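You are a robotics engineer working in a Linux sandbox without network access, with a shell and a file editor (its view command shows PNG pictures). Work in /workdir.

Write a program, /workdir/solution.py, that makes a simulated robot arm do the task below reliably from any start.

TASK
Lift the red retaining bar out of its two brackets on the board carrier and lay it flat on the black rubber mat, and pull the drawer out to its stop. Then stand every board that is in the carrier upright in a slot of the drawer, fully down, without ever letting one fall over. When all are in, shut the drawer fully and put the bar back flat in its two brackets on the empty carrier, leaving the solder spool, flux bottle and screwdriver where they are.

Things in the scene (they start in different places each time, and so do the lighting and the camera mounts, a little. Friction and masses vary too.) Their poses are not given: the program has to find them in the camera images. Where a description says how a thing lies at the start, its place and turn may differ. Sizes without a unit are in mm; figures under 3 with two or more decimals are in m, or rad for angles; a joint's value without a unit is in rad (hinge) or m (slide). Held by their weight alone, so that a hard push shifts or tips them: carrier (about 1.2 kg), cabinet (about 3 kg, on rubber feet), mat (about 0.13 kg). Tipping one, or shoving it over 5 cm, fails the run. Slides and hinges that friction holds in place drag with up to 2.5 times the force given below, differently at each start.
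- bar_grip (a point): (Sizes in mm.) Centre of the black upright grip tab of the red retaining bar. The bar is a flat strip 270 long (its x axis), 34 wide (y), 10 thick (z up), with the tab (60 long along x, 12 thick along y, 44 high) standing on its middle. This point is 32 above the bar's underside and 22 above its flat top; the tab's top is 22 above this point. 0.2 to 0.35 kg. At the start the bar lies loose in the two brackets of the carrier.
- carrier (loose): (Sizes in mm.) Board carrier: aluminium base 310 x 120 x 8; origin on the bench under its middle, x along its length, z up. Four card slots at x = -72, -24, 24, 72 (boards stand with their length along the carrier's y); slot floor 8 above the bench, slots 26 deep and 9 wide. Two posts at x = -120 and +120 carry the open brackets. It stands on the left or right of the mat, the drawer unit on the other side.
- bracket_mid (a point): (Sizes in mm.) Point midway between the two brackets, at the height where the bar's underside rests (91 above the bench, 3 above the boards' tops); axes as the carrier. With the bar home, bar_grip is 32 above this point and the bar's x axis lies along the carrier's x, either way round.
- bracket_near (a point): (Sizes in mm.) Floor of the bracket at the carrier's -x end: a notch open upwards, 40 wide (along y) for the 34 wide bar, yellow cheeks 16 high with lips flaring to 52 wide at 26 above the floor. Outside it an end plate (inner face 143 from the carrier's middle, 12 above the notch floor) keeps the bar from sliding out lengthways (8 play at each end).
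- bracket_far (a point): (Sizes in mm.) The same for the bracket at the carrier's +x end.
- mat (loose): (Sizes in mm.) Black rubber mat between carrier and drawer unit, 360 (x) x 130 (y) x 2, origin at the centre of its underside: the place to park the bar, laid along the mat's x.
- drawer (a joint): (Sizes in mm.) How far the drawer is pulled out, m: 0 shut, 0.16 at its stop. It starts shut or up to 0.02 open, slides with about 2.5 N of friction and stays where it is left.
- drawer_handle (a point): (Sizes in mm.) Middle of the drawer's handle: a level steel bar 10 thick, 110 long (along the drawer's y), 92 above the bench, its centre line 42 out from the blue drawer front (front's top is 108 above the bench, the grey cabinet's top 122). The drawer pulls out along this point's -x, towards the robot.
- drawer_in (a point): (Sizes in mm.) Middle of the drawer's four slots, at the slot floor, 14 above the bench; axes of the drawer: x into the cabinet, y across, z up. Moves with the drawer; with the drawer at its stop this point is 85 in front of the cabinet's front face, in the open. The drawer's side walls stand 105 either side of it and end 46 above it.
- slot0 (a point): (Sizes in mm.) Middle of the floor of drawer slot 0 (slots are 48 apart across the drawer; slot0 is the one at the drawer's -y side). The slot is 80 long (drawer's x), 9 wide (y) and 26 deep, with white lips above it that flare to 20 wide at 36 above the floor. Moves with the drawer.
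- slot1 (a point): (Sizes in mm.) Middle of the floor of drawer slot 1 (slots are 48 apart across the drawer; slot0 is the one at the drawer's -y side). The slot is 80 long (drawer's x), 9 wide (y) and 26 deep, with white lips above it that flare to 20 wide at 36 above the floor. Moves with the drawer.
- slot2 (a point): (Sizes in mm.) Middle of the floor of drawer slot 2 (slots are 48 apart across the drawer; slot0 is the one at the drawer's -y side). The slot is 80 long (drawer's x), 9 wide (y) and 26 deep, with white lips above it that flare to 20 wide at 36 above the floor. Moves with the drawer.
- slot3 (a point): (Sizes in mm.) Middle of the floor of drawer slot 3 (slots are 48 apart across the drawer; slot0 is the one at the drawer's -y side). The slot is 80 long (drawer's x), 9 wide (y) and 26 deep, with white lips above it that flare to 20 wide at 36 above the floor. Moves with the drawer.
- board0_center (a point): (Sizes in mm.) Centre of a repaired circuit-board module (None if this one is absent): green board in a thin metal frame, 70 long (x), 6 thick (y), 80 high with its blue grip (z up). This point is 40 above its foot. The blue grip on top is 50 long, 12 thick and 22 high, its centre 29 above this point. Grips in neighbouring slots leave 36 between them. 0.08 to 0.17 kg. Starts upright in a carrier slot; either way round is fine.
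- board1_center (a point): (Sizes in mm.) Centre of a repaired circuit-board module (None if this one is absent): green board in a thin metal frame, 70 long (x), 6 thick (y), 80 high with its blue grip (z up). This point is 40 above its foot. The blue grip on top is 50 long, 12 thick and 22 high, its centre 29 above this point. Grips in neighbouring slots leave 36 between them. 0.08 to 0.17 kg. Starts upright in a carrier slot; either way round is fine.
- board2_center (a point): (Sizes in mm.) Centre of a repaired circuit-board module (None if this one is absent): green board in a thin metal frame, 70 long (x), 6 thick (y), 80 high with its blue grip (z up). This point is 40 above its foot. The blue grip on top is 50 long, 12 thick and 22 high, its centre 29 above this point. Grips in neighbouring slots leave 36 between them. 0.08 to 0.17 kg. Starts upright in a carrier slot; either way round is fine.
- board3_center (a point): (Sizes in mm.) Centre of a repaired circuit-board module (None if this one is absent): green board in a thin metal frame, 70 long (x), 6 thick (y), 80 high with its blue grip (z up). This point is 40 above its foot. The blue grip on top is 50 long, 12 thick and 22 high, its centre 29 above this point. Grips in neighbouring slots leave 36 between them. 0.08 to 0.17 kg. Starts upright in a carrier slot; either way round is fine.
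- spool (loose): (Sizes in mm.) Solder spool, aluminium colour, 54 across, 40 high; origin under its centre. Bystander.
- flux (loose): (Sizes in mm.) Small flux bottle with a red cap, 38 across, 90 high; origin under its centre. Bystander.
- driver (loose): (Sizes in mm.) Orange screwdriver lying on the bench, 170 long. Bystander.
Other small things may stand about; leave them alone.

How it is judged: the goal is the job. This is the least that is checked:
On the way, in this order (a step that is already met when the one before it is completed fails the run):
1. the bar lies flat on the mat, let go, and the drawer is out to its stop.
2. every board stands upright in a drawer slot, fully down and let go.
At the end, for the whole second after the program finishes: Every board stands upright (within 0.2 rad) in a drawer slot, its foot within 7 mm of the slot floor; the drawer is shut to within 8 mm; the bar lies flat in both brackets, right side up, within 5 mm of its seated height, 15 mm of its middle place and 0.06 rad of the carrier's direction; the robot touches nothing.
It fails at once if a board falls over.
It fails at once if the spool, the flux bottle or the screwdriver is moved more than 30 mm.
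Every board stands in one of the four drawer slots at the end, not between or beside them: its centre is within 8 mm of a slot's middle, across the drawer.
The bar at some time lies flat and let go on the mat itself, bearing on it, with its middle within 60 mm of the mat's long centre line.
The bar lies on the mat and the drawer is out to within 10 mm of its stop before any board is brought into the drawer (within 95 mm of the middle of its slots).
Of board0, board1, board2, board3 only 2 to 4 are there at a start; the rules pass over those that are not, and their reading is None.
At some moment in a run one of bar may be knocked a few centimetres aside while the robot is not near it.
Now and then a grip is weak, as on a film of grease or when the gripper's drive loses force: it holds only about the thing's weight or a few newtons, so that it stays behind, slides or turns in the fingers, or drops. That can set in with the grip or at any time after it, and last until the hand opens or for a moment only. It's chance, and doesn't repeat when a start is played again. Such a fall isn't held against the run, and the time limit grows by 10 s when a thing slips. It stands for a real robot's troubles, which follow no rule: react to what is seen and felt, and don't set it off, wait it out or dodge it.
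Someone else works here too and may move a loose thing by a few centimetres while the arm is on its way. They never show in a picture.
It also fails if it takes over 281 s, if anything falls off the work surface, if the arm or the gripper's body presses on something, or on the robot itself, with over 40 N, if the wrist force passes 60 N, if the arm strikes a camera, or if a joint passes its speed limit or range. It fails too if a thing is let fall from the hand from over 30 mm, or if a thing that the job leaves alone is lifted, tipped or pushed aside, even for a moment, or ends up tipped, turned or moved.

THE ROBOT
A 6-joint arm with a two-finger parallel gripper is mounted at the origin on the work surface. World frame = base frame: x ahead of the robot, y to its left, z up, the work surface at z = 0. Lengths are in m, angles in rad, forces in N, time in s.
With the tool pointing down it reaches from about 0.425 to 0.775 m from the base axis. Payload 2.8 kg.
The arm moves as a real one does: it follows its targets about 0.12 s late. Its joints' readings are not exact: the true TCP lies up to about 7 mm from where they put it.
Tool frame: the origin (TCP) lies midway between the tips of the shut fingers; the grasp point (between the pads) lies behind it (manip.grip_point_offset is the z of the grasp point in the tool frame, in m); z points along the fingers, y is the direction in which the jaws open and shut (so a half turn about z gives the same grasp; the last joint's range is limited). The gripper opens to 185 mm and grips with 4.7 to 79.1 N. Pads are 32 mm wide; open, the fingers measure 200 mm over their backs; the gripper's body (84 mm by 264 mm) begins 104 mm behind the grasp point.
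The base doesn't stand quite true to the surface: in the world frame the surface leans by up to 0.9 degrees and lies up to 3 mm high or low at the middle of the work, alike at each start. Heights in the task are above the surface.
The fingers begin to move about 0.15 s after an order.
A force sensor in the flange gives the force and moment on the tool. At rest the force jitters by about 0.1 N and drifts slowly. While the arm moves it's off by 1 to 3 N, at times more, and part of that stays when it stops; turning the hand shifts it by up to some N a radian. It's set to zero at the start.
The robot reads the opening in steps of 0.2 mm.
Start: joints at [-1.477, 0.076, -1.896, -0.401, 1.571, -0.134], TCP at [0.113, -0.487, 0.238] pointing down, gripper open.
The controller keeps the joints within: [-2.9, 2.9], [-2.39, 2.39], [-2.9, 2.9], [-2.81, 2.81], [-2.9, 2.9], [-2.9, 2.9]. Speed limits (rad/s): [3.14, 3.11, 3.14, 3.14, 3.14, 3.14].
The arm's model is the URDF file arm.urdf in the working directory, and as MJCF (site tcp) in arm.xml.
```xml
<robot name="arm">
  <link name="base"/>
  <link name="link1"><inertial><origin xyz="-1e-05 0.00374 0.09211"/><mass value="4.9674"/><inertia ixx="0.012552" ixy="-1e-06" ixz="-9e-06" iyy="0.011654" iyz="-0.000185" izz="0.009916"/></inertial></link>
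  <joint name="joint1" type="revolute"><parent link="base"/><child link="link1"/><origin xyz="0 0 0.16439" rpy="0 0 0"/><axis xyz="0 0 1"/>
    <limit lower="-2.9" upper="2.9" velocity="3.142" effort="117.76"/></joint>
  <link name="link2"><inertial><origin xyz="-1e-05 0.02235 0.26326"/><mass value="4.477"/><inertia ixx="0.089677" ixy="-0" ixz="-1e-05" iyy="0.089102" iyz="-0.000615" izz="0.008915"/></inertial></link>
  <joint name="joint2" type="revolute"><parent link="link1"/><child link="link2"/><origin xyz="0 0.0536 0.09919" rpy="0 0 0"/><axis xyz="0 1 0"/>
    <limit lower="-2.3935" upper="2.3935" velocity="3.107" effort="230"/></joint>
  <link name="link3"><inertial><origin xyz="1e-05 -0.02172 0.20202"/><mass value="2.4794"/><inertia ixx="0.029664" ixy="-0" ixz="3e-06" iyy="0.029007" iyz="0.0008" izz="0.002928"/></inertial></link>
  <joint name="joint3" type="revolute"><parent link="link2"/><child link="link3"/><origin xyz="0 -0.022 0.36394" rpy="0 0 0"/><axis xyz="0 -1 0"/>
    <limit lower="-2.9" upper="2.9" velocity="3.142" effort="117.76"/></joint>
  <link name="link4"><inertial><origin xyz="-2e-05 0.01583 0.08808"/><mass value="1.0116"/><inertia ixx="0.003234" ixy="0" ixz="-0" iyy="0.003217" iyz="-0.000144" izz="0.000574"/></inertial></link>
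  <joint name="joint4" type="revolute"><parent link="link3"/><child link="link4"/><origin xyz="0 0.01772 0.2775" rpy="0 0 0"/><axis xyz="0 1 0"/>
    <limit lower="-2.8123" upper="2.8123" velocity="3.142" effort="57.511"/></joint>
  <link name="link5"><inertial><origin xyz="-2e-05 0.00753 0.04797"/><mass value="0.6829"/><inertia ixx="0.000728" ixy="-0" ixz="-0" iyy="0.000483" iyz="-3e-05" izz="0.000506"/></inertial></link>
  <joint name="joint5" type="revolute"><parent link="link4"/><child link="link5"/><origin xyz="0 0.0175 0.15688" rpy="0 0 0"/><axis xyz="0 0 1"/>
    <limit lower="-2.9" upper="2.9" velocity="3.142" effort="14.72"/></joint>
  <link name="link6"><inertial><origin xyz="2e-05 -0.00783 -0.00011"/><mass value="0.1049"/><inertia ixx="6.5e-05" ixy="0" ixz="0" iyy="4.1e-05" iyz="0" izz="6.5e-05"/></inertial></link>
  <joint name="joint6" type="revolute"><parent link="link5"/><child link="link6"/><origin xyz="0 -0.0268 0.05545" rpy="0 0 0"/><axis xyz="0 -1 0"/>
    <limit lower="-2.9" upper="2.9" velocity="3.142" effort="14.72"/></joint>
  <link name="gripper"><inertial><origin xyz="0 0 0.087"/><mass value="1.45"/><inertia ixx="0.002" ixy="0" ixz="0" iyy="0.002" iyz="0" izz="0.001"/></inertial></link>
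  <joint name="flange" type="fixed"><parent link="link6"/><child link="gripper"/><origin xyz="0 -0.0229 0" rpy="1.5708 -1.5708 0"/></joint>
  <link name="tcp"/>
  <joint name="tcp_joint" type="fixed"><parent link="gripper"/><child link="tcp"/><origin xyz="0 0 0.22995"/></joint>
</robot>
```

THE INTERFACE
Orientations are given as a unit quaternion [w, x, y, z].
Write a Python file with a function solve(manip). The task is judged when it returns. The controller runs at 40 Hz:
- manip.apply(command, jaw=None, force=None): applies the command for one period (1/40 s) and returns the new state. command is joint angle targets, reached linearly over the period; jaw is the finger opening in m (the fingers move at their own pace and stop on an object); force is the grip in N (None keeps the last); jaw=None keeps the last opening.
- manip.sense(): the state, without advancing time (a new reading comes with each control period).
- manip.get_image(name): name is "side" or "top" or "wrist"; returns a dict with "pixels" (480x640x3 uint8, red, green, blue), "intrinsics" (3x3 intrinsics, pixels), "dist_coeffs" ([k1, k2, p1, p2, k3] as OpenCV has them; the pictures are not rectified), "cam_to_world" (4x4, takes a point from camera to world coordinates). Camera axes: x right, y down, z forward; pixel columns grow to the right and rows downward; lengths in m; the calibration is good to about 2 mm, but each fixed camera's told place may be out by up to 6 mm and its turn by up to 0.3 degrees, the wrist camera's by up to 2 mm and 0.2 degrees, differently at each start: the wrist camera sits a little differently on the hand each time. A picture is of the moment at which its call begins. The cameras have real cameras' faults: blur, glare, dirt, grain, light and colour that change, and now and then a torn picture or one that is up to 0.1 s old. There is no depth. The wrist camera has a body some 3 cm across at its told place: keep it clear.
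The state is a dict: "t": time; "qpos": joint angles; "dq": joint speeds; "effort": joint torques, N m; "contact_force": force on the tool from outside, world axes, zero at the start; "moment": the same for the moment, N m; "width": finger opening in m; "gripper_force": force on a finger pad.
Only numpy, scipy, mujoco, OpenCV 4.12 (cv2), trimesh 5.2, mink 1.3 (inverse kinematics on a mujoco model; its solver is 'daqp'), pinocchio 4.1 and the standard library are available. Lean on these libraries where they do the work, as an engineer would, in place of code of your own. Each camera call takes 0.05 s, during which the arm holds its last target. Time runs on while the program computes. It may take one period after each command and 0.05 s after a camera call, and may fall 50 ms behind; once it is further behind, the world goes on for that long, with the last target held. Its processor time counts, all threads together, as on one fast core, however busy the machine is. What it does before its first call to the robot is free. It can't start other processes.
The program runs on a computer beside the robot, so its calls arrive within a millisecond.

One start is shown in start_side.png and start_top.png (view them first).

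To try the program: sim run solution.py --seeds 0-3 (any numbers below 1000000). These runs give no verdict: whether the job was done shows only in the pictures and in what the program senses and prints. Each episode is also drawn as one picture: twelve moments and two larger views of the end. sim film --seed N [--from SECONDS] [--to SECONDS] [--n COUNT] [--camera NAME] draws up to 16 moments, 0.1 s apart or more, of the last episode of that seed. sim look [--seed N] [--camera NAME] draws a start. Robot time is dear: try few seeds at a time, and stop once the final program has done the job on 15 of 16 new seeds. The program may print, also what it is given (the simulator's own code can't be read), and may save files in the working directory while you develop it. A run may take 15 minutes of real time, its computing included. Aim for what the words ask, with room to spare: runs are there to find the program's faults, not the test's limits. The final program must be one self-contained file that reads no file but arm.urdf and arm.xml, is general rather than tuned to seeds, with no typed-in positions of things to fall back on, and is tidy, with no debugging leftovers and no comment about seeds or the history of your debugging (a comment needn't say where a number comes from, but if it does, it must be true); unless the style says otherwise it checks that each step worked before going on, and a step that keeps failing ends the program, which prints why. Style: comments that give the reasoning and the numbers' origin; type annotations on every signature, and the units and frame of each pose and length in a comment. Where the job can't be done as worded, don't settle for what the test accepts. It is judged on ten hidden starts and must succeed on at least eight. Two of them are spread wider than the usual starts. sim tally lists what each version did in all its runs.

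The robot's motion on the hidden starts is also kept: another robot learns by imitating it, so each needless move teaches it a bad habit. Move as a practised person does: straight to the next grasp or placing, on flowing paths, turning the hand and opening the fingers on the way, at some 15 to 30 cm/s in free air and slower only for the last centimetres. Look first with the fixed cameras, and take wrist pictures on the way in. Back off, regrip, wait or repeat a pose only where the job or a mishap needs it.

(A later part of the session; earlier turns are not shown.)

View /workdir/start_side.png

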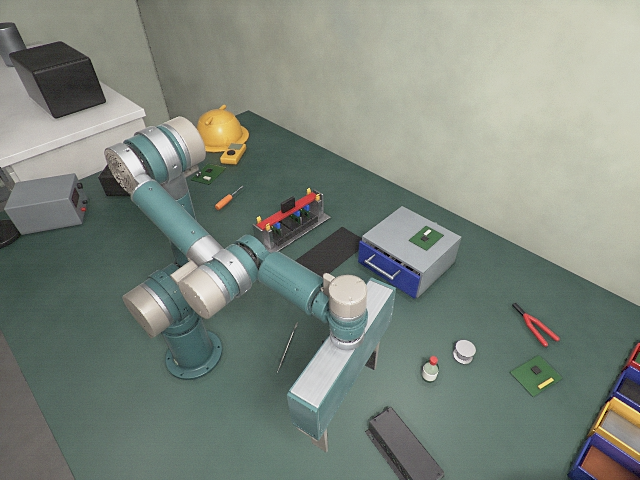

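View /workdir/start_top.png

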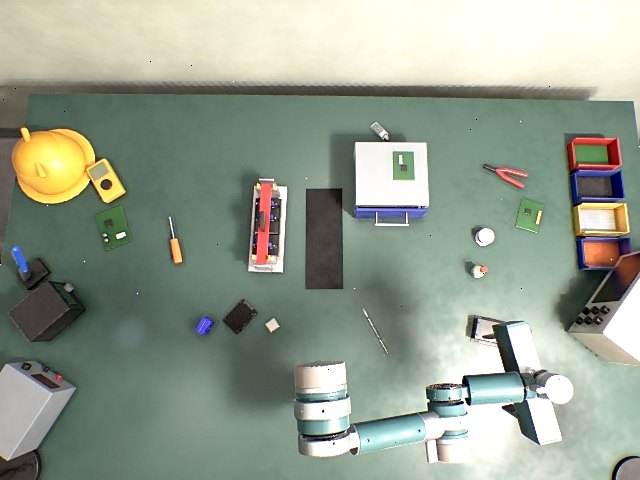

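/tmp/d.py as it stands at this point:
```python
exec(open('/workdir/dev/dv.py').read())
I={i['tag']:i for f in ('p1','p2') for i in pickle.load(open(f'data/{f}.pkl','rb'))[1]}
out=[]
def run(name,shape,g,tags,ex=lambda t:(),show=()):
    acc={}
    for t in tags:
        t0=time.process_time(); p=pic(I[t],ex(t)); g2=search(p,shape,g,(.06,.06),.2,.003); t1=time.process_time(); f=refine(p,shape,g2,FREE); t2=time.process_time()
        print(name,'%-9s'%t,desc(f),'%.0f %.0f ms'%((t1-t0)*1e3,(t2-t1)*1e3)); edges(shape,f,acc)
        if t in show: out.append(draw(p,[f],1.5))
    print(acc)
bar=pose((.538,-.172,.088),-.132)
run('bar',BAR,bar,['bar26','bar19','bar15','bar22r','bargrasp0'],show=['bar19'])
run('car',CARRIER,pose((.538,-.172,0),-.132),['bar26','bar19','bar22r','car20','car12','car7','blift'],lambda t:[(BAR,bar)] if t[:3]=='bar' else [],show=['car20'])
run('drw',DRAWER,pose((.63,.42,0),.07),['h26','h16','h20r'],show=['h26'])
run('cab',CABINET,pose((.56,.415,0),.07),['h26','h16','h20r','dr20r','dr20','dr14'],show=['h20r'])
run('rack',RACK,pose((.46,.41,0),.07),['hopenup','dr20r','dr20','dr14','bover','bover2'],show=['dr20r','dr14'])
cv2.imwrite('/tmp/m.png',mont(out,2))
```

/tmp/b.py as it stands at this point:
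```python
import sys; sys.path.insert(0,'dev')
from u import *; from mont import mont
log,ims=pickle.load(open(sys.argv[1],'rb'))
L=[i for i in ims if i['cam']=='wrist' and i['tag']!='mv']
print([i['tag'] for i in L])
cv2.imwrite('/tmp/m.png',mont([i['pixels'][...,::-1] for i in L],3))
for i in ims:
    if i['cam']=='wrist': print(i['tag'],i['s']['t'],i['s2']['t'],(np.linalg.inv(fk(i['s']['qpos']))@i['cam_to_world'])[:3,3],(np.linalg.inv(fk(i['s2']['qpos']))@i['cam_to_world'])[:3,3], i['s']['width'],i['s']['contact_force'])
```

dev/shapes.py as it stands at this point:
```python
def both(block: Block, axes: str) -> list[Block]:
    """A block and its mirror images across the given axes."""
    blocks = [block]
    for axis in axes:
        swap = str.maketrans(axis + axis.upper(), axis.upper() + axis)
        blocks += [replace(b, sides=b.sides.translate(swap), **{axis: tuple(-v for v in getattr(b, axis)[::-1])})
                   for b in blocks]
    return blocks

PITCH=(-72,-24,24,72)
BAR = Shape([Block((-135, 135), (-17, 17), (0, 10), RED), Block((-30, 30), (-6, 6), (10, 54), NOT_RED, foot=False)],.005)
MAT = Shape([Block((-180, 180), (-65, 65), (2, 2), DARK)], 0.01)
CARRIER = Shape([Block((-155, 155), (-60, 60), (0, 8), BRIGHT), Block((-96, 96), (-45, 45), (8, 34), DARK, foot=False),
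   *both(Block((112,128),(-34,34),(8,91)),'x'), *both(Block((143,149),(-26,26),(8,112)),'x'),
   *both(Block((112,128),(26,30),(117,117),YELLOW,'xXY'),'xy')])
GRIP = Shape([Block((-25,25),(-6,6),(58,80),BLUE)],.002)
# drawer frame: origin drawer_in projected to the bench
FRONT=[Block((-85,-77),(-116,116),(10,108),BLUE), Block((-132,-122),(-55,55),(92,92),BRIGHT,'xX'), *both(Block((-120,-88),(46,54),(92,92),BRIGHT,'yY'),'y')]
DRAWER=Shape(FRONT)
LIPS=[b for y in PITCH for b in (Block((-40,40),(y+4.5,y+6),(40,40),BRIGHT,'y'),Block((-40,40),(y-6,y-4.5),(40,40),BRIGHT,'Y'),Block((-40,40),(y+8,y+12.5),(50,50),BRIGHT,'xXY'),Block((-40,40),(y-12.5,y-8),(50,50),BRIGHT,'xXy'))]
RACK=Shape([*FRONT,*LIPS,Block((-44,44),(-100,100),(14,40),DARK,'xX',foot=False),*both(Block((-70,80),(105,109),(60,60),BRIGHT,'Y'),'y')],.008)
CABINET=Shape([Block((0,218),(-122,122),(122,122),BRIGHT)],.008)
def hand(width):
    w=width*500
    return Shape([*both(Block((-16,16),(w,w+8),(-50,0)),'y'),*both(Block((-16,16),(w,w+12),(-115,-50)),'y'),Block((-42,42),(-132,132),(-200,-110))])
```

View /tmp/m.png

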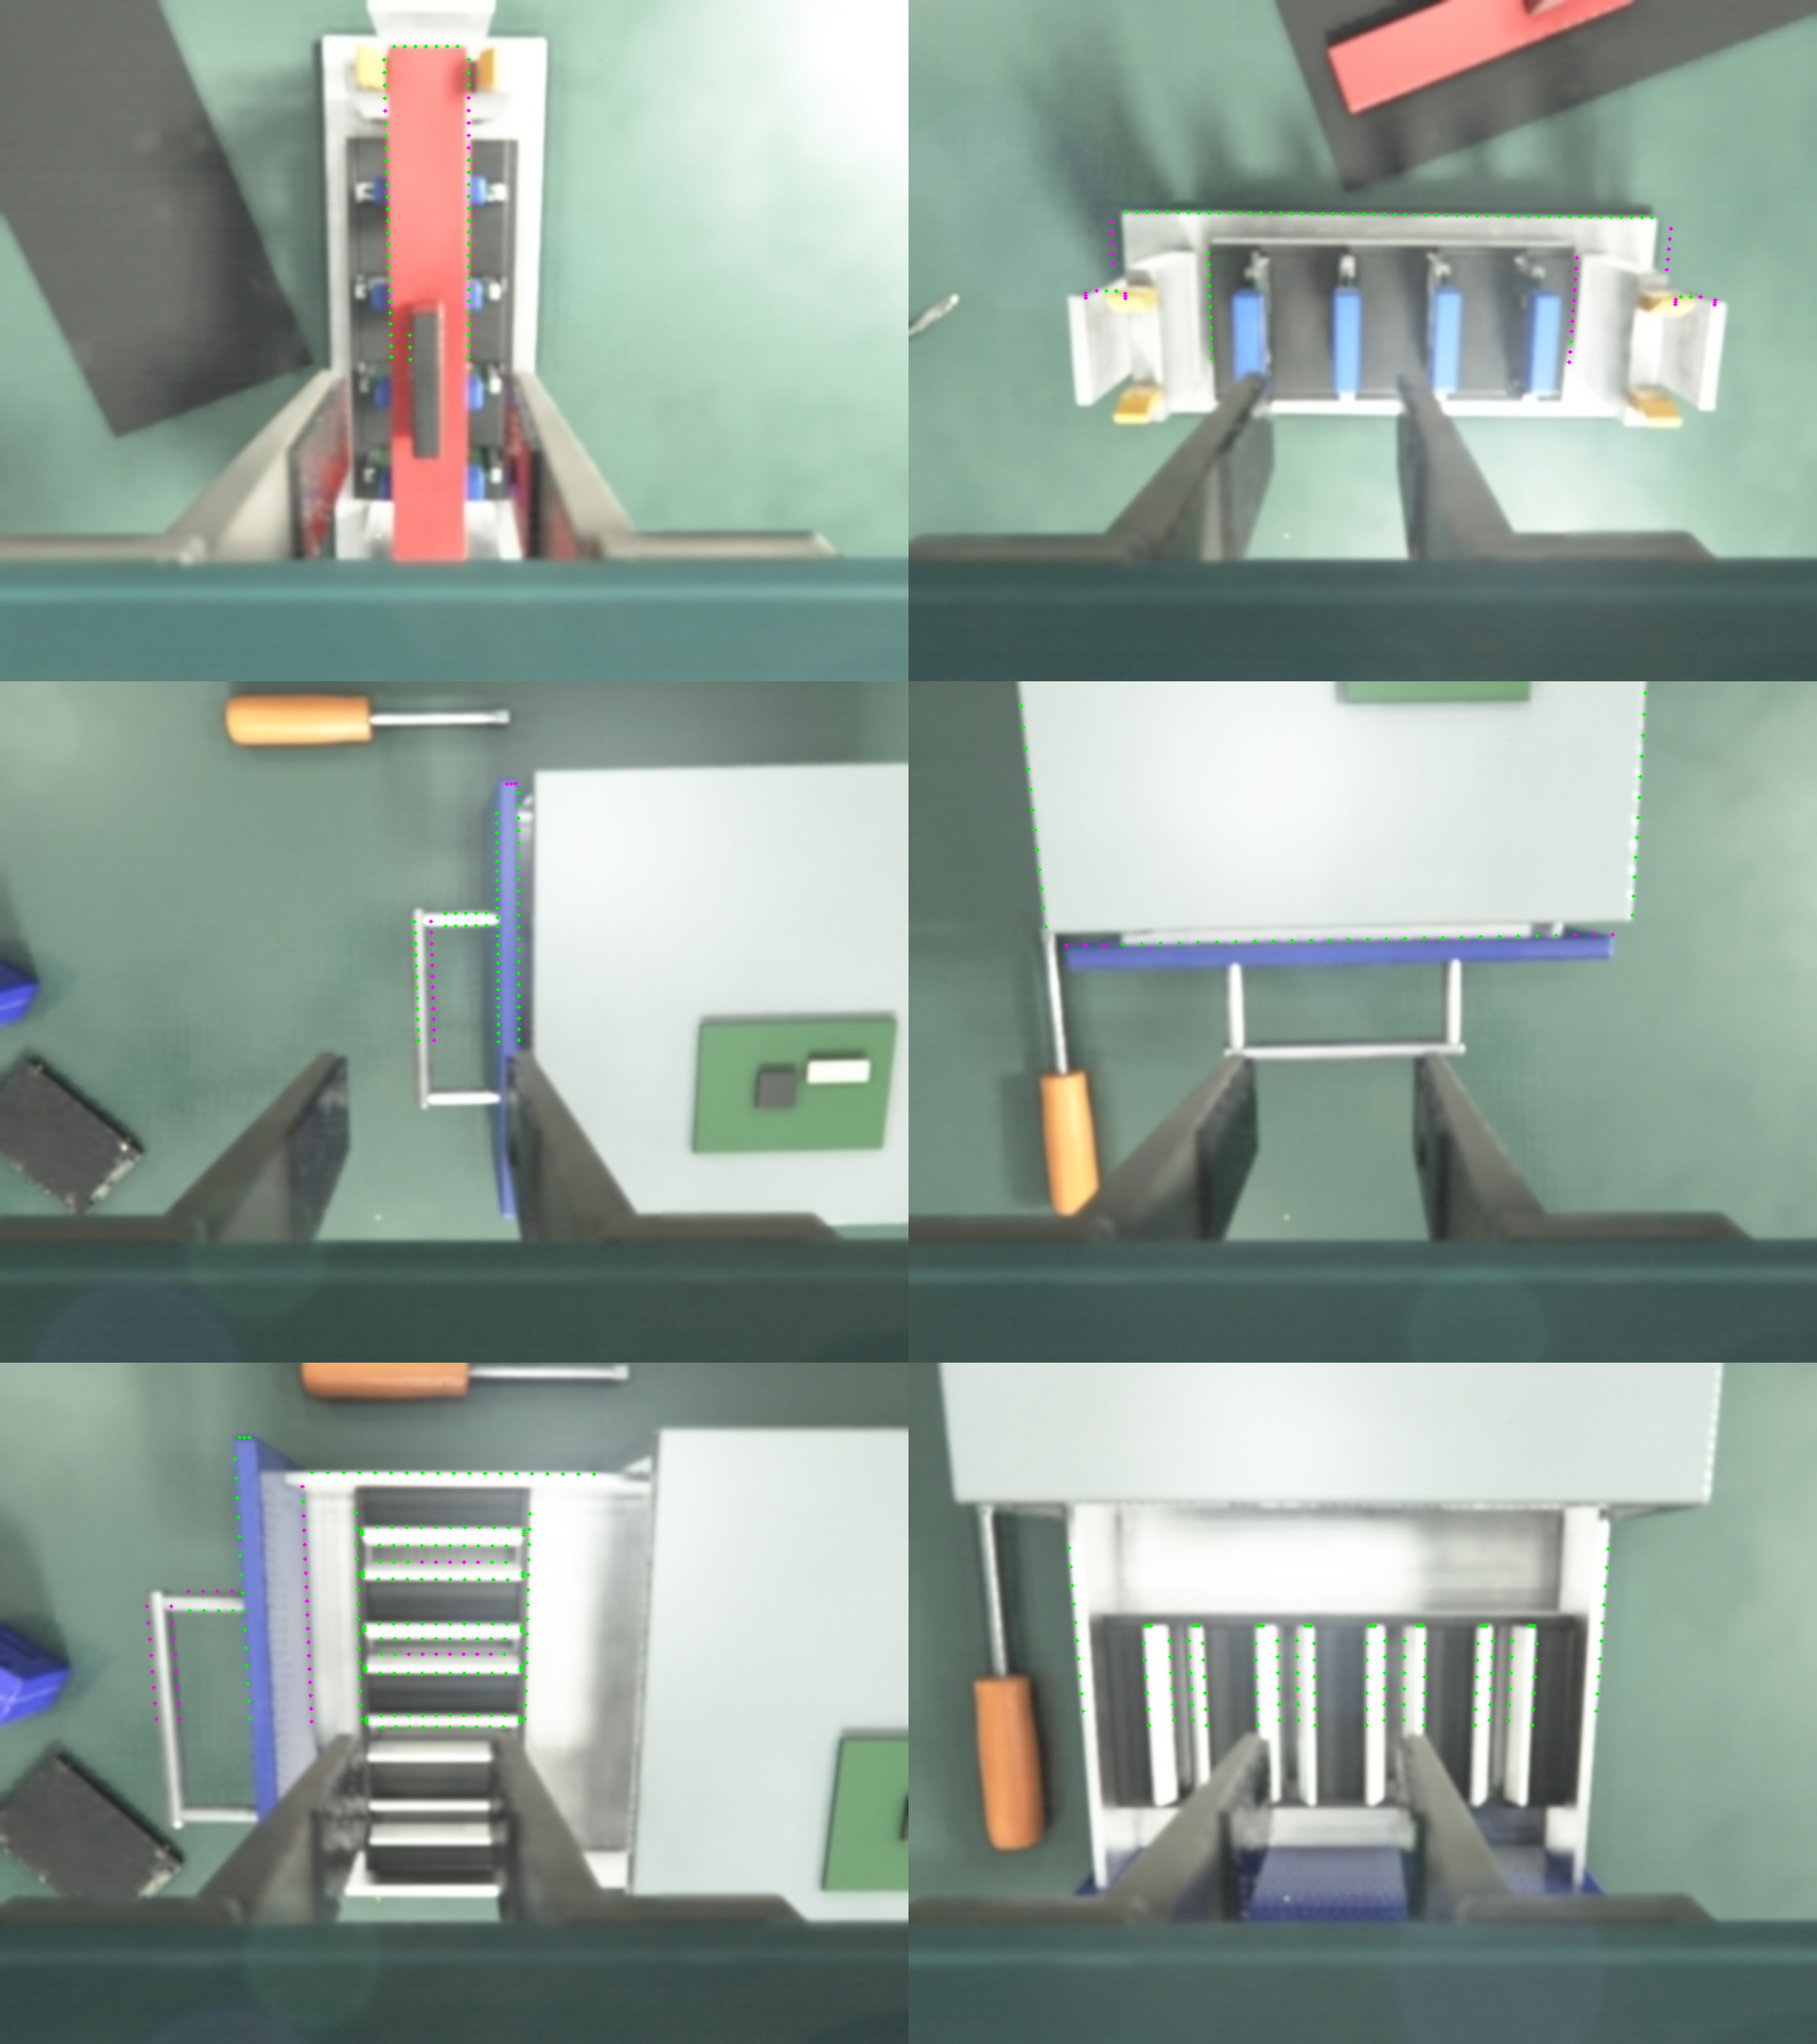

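```bash
cd /workdir; sed -i 's/Block((-42,42),(-132,132),(-200,-110))/Block((-42,42),(-132,132),(-200,-161))/' dev/shapes.py; cat >> dev/dv.py <<'E'
def plan(p,T,z,xr,yr,k=4):
    M=np.array([[1e-3/k,0,xr[0]*1e-3],[0,-1e-3/k,yr[1]*1e-3],[0,0,z*1e-3],[0,0,1]])
    v=cv2.warpPerspective(p.pixels,p.projection@T@M,((xr[1]-xr[0])*k,(yr[1]-yr[0])*k),flags=cv2.INTER_CUBIC|cv2.WARP_INVERSE_MAP)[...,::-1].clip(0,255).astype(np.uint8).copy()
    o=v.copy()
    for x in range(xr[0],xr[1],10):
        cv2.line(o,((x-xr[0])*k,0),((x-xr[0])*k,9999),(0,0,255))
        if x%20==0: cv2.putText(v,str(x),((x-xr[0])*k,12),0,.45,(0,0,0));cv2.putText(o,str(x),((x-xr[0])*k,12),0,.45,(0,0,0))
    for y in range(yr[0],yr[1],10):
        cv2.line(o,(0,(yr[1]-y)*k),(9999,(yr[1]-y)*k),(0,0,255))
        if y%20==0: cv2.putText(v,str(y),(0,(yr[1]-y)*k),0,.45,(0,0,0));cv2.putText(o,str(y),(0,(yr[1]-y)*k),0,.45,(0,0,0))
    return cv2.addWeighted(v,.65,o,.35,0)
E
cat > /tmp/e.py <<'E'
exec(open('/workdir/dev/dv.py').read())
I={i['tag']:i for f in ('p1','p2') for i in pickle.load(open(f'data/{f}.pkl','rb'))[1]}
BASE = Shape([Block((-155, 155), (-60, 60), (0, 8), BRIGHT), Block((-96, 96), (-45, 45), (8, 34)),
   *both(Block((110,130),(-34,34),(8,117)),'x'), *both(Block((143,152),(-30,30),(8,115)),'x')])
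F={}
for t in ['bar26','bar19','bar22r','car20','car12','car7','blift']:
    p=pic(I[t]); f=refine(p,BASE,pose((.536,-.171,-.003),-.142),FREE); print(t,desc(f)); F[t]=(p,f.pose)
cv2.imwrite('/tmp/m.png',np.vstack([plan(*F[t],z,(-170,170),(-60,60),5) for t,z in [('car12',34),('car12',117),('bar26',117)]]))
E
python /tmp/e.py
```

View /tmp/m.png

```text
bar26 xyz   539.3  -171.0   -1.8 yaw -0.1461 tilt -0.005  0.001 sup 1.00 n 79 sd [0.39 0.16 2.93] swell -0.02
bar19 xyz   539.5  -171.3   -3.3 yaw -0.1461 tilt -0.005  0.001 sup 1.00 n 68 sd [0.34 0.18 2.24] swell -0.03
bar22r xyz   539.5  -171.8   -5.5 yaw -0.1441 tilt -0.005  0.006 sup 1.00 n 96 sd [0.41 0.23 1.28] swell 0.39
car20 xyz   537.7  -171.7   -6.1 yaw -0.1427 tilt -0.002  0.006 sup 1.00 n 93 sd [0.41 0.23 1.19] swell 0.38
car12 xyz   538.1  -171.8   -5.7 yaw -0.1419 tilt  0.000  0.003 sup 1.00 n 90 sd [0.38 0.21 0.85] swell 0.15
car7 xyz   538.3  -171.7   -5.5 yaw -0.1421 tilt  0.003  0.001 sup 0.91 n 90 sd [0.37 0.2  0.64] swell 0.05
blift xyz   534.0  -171.0   -5.9 yaw -0.1311 tilt -0.005  0.005 sup 0.97 n 95 sd [0.39 0.23 1.17] swell 0.33
```

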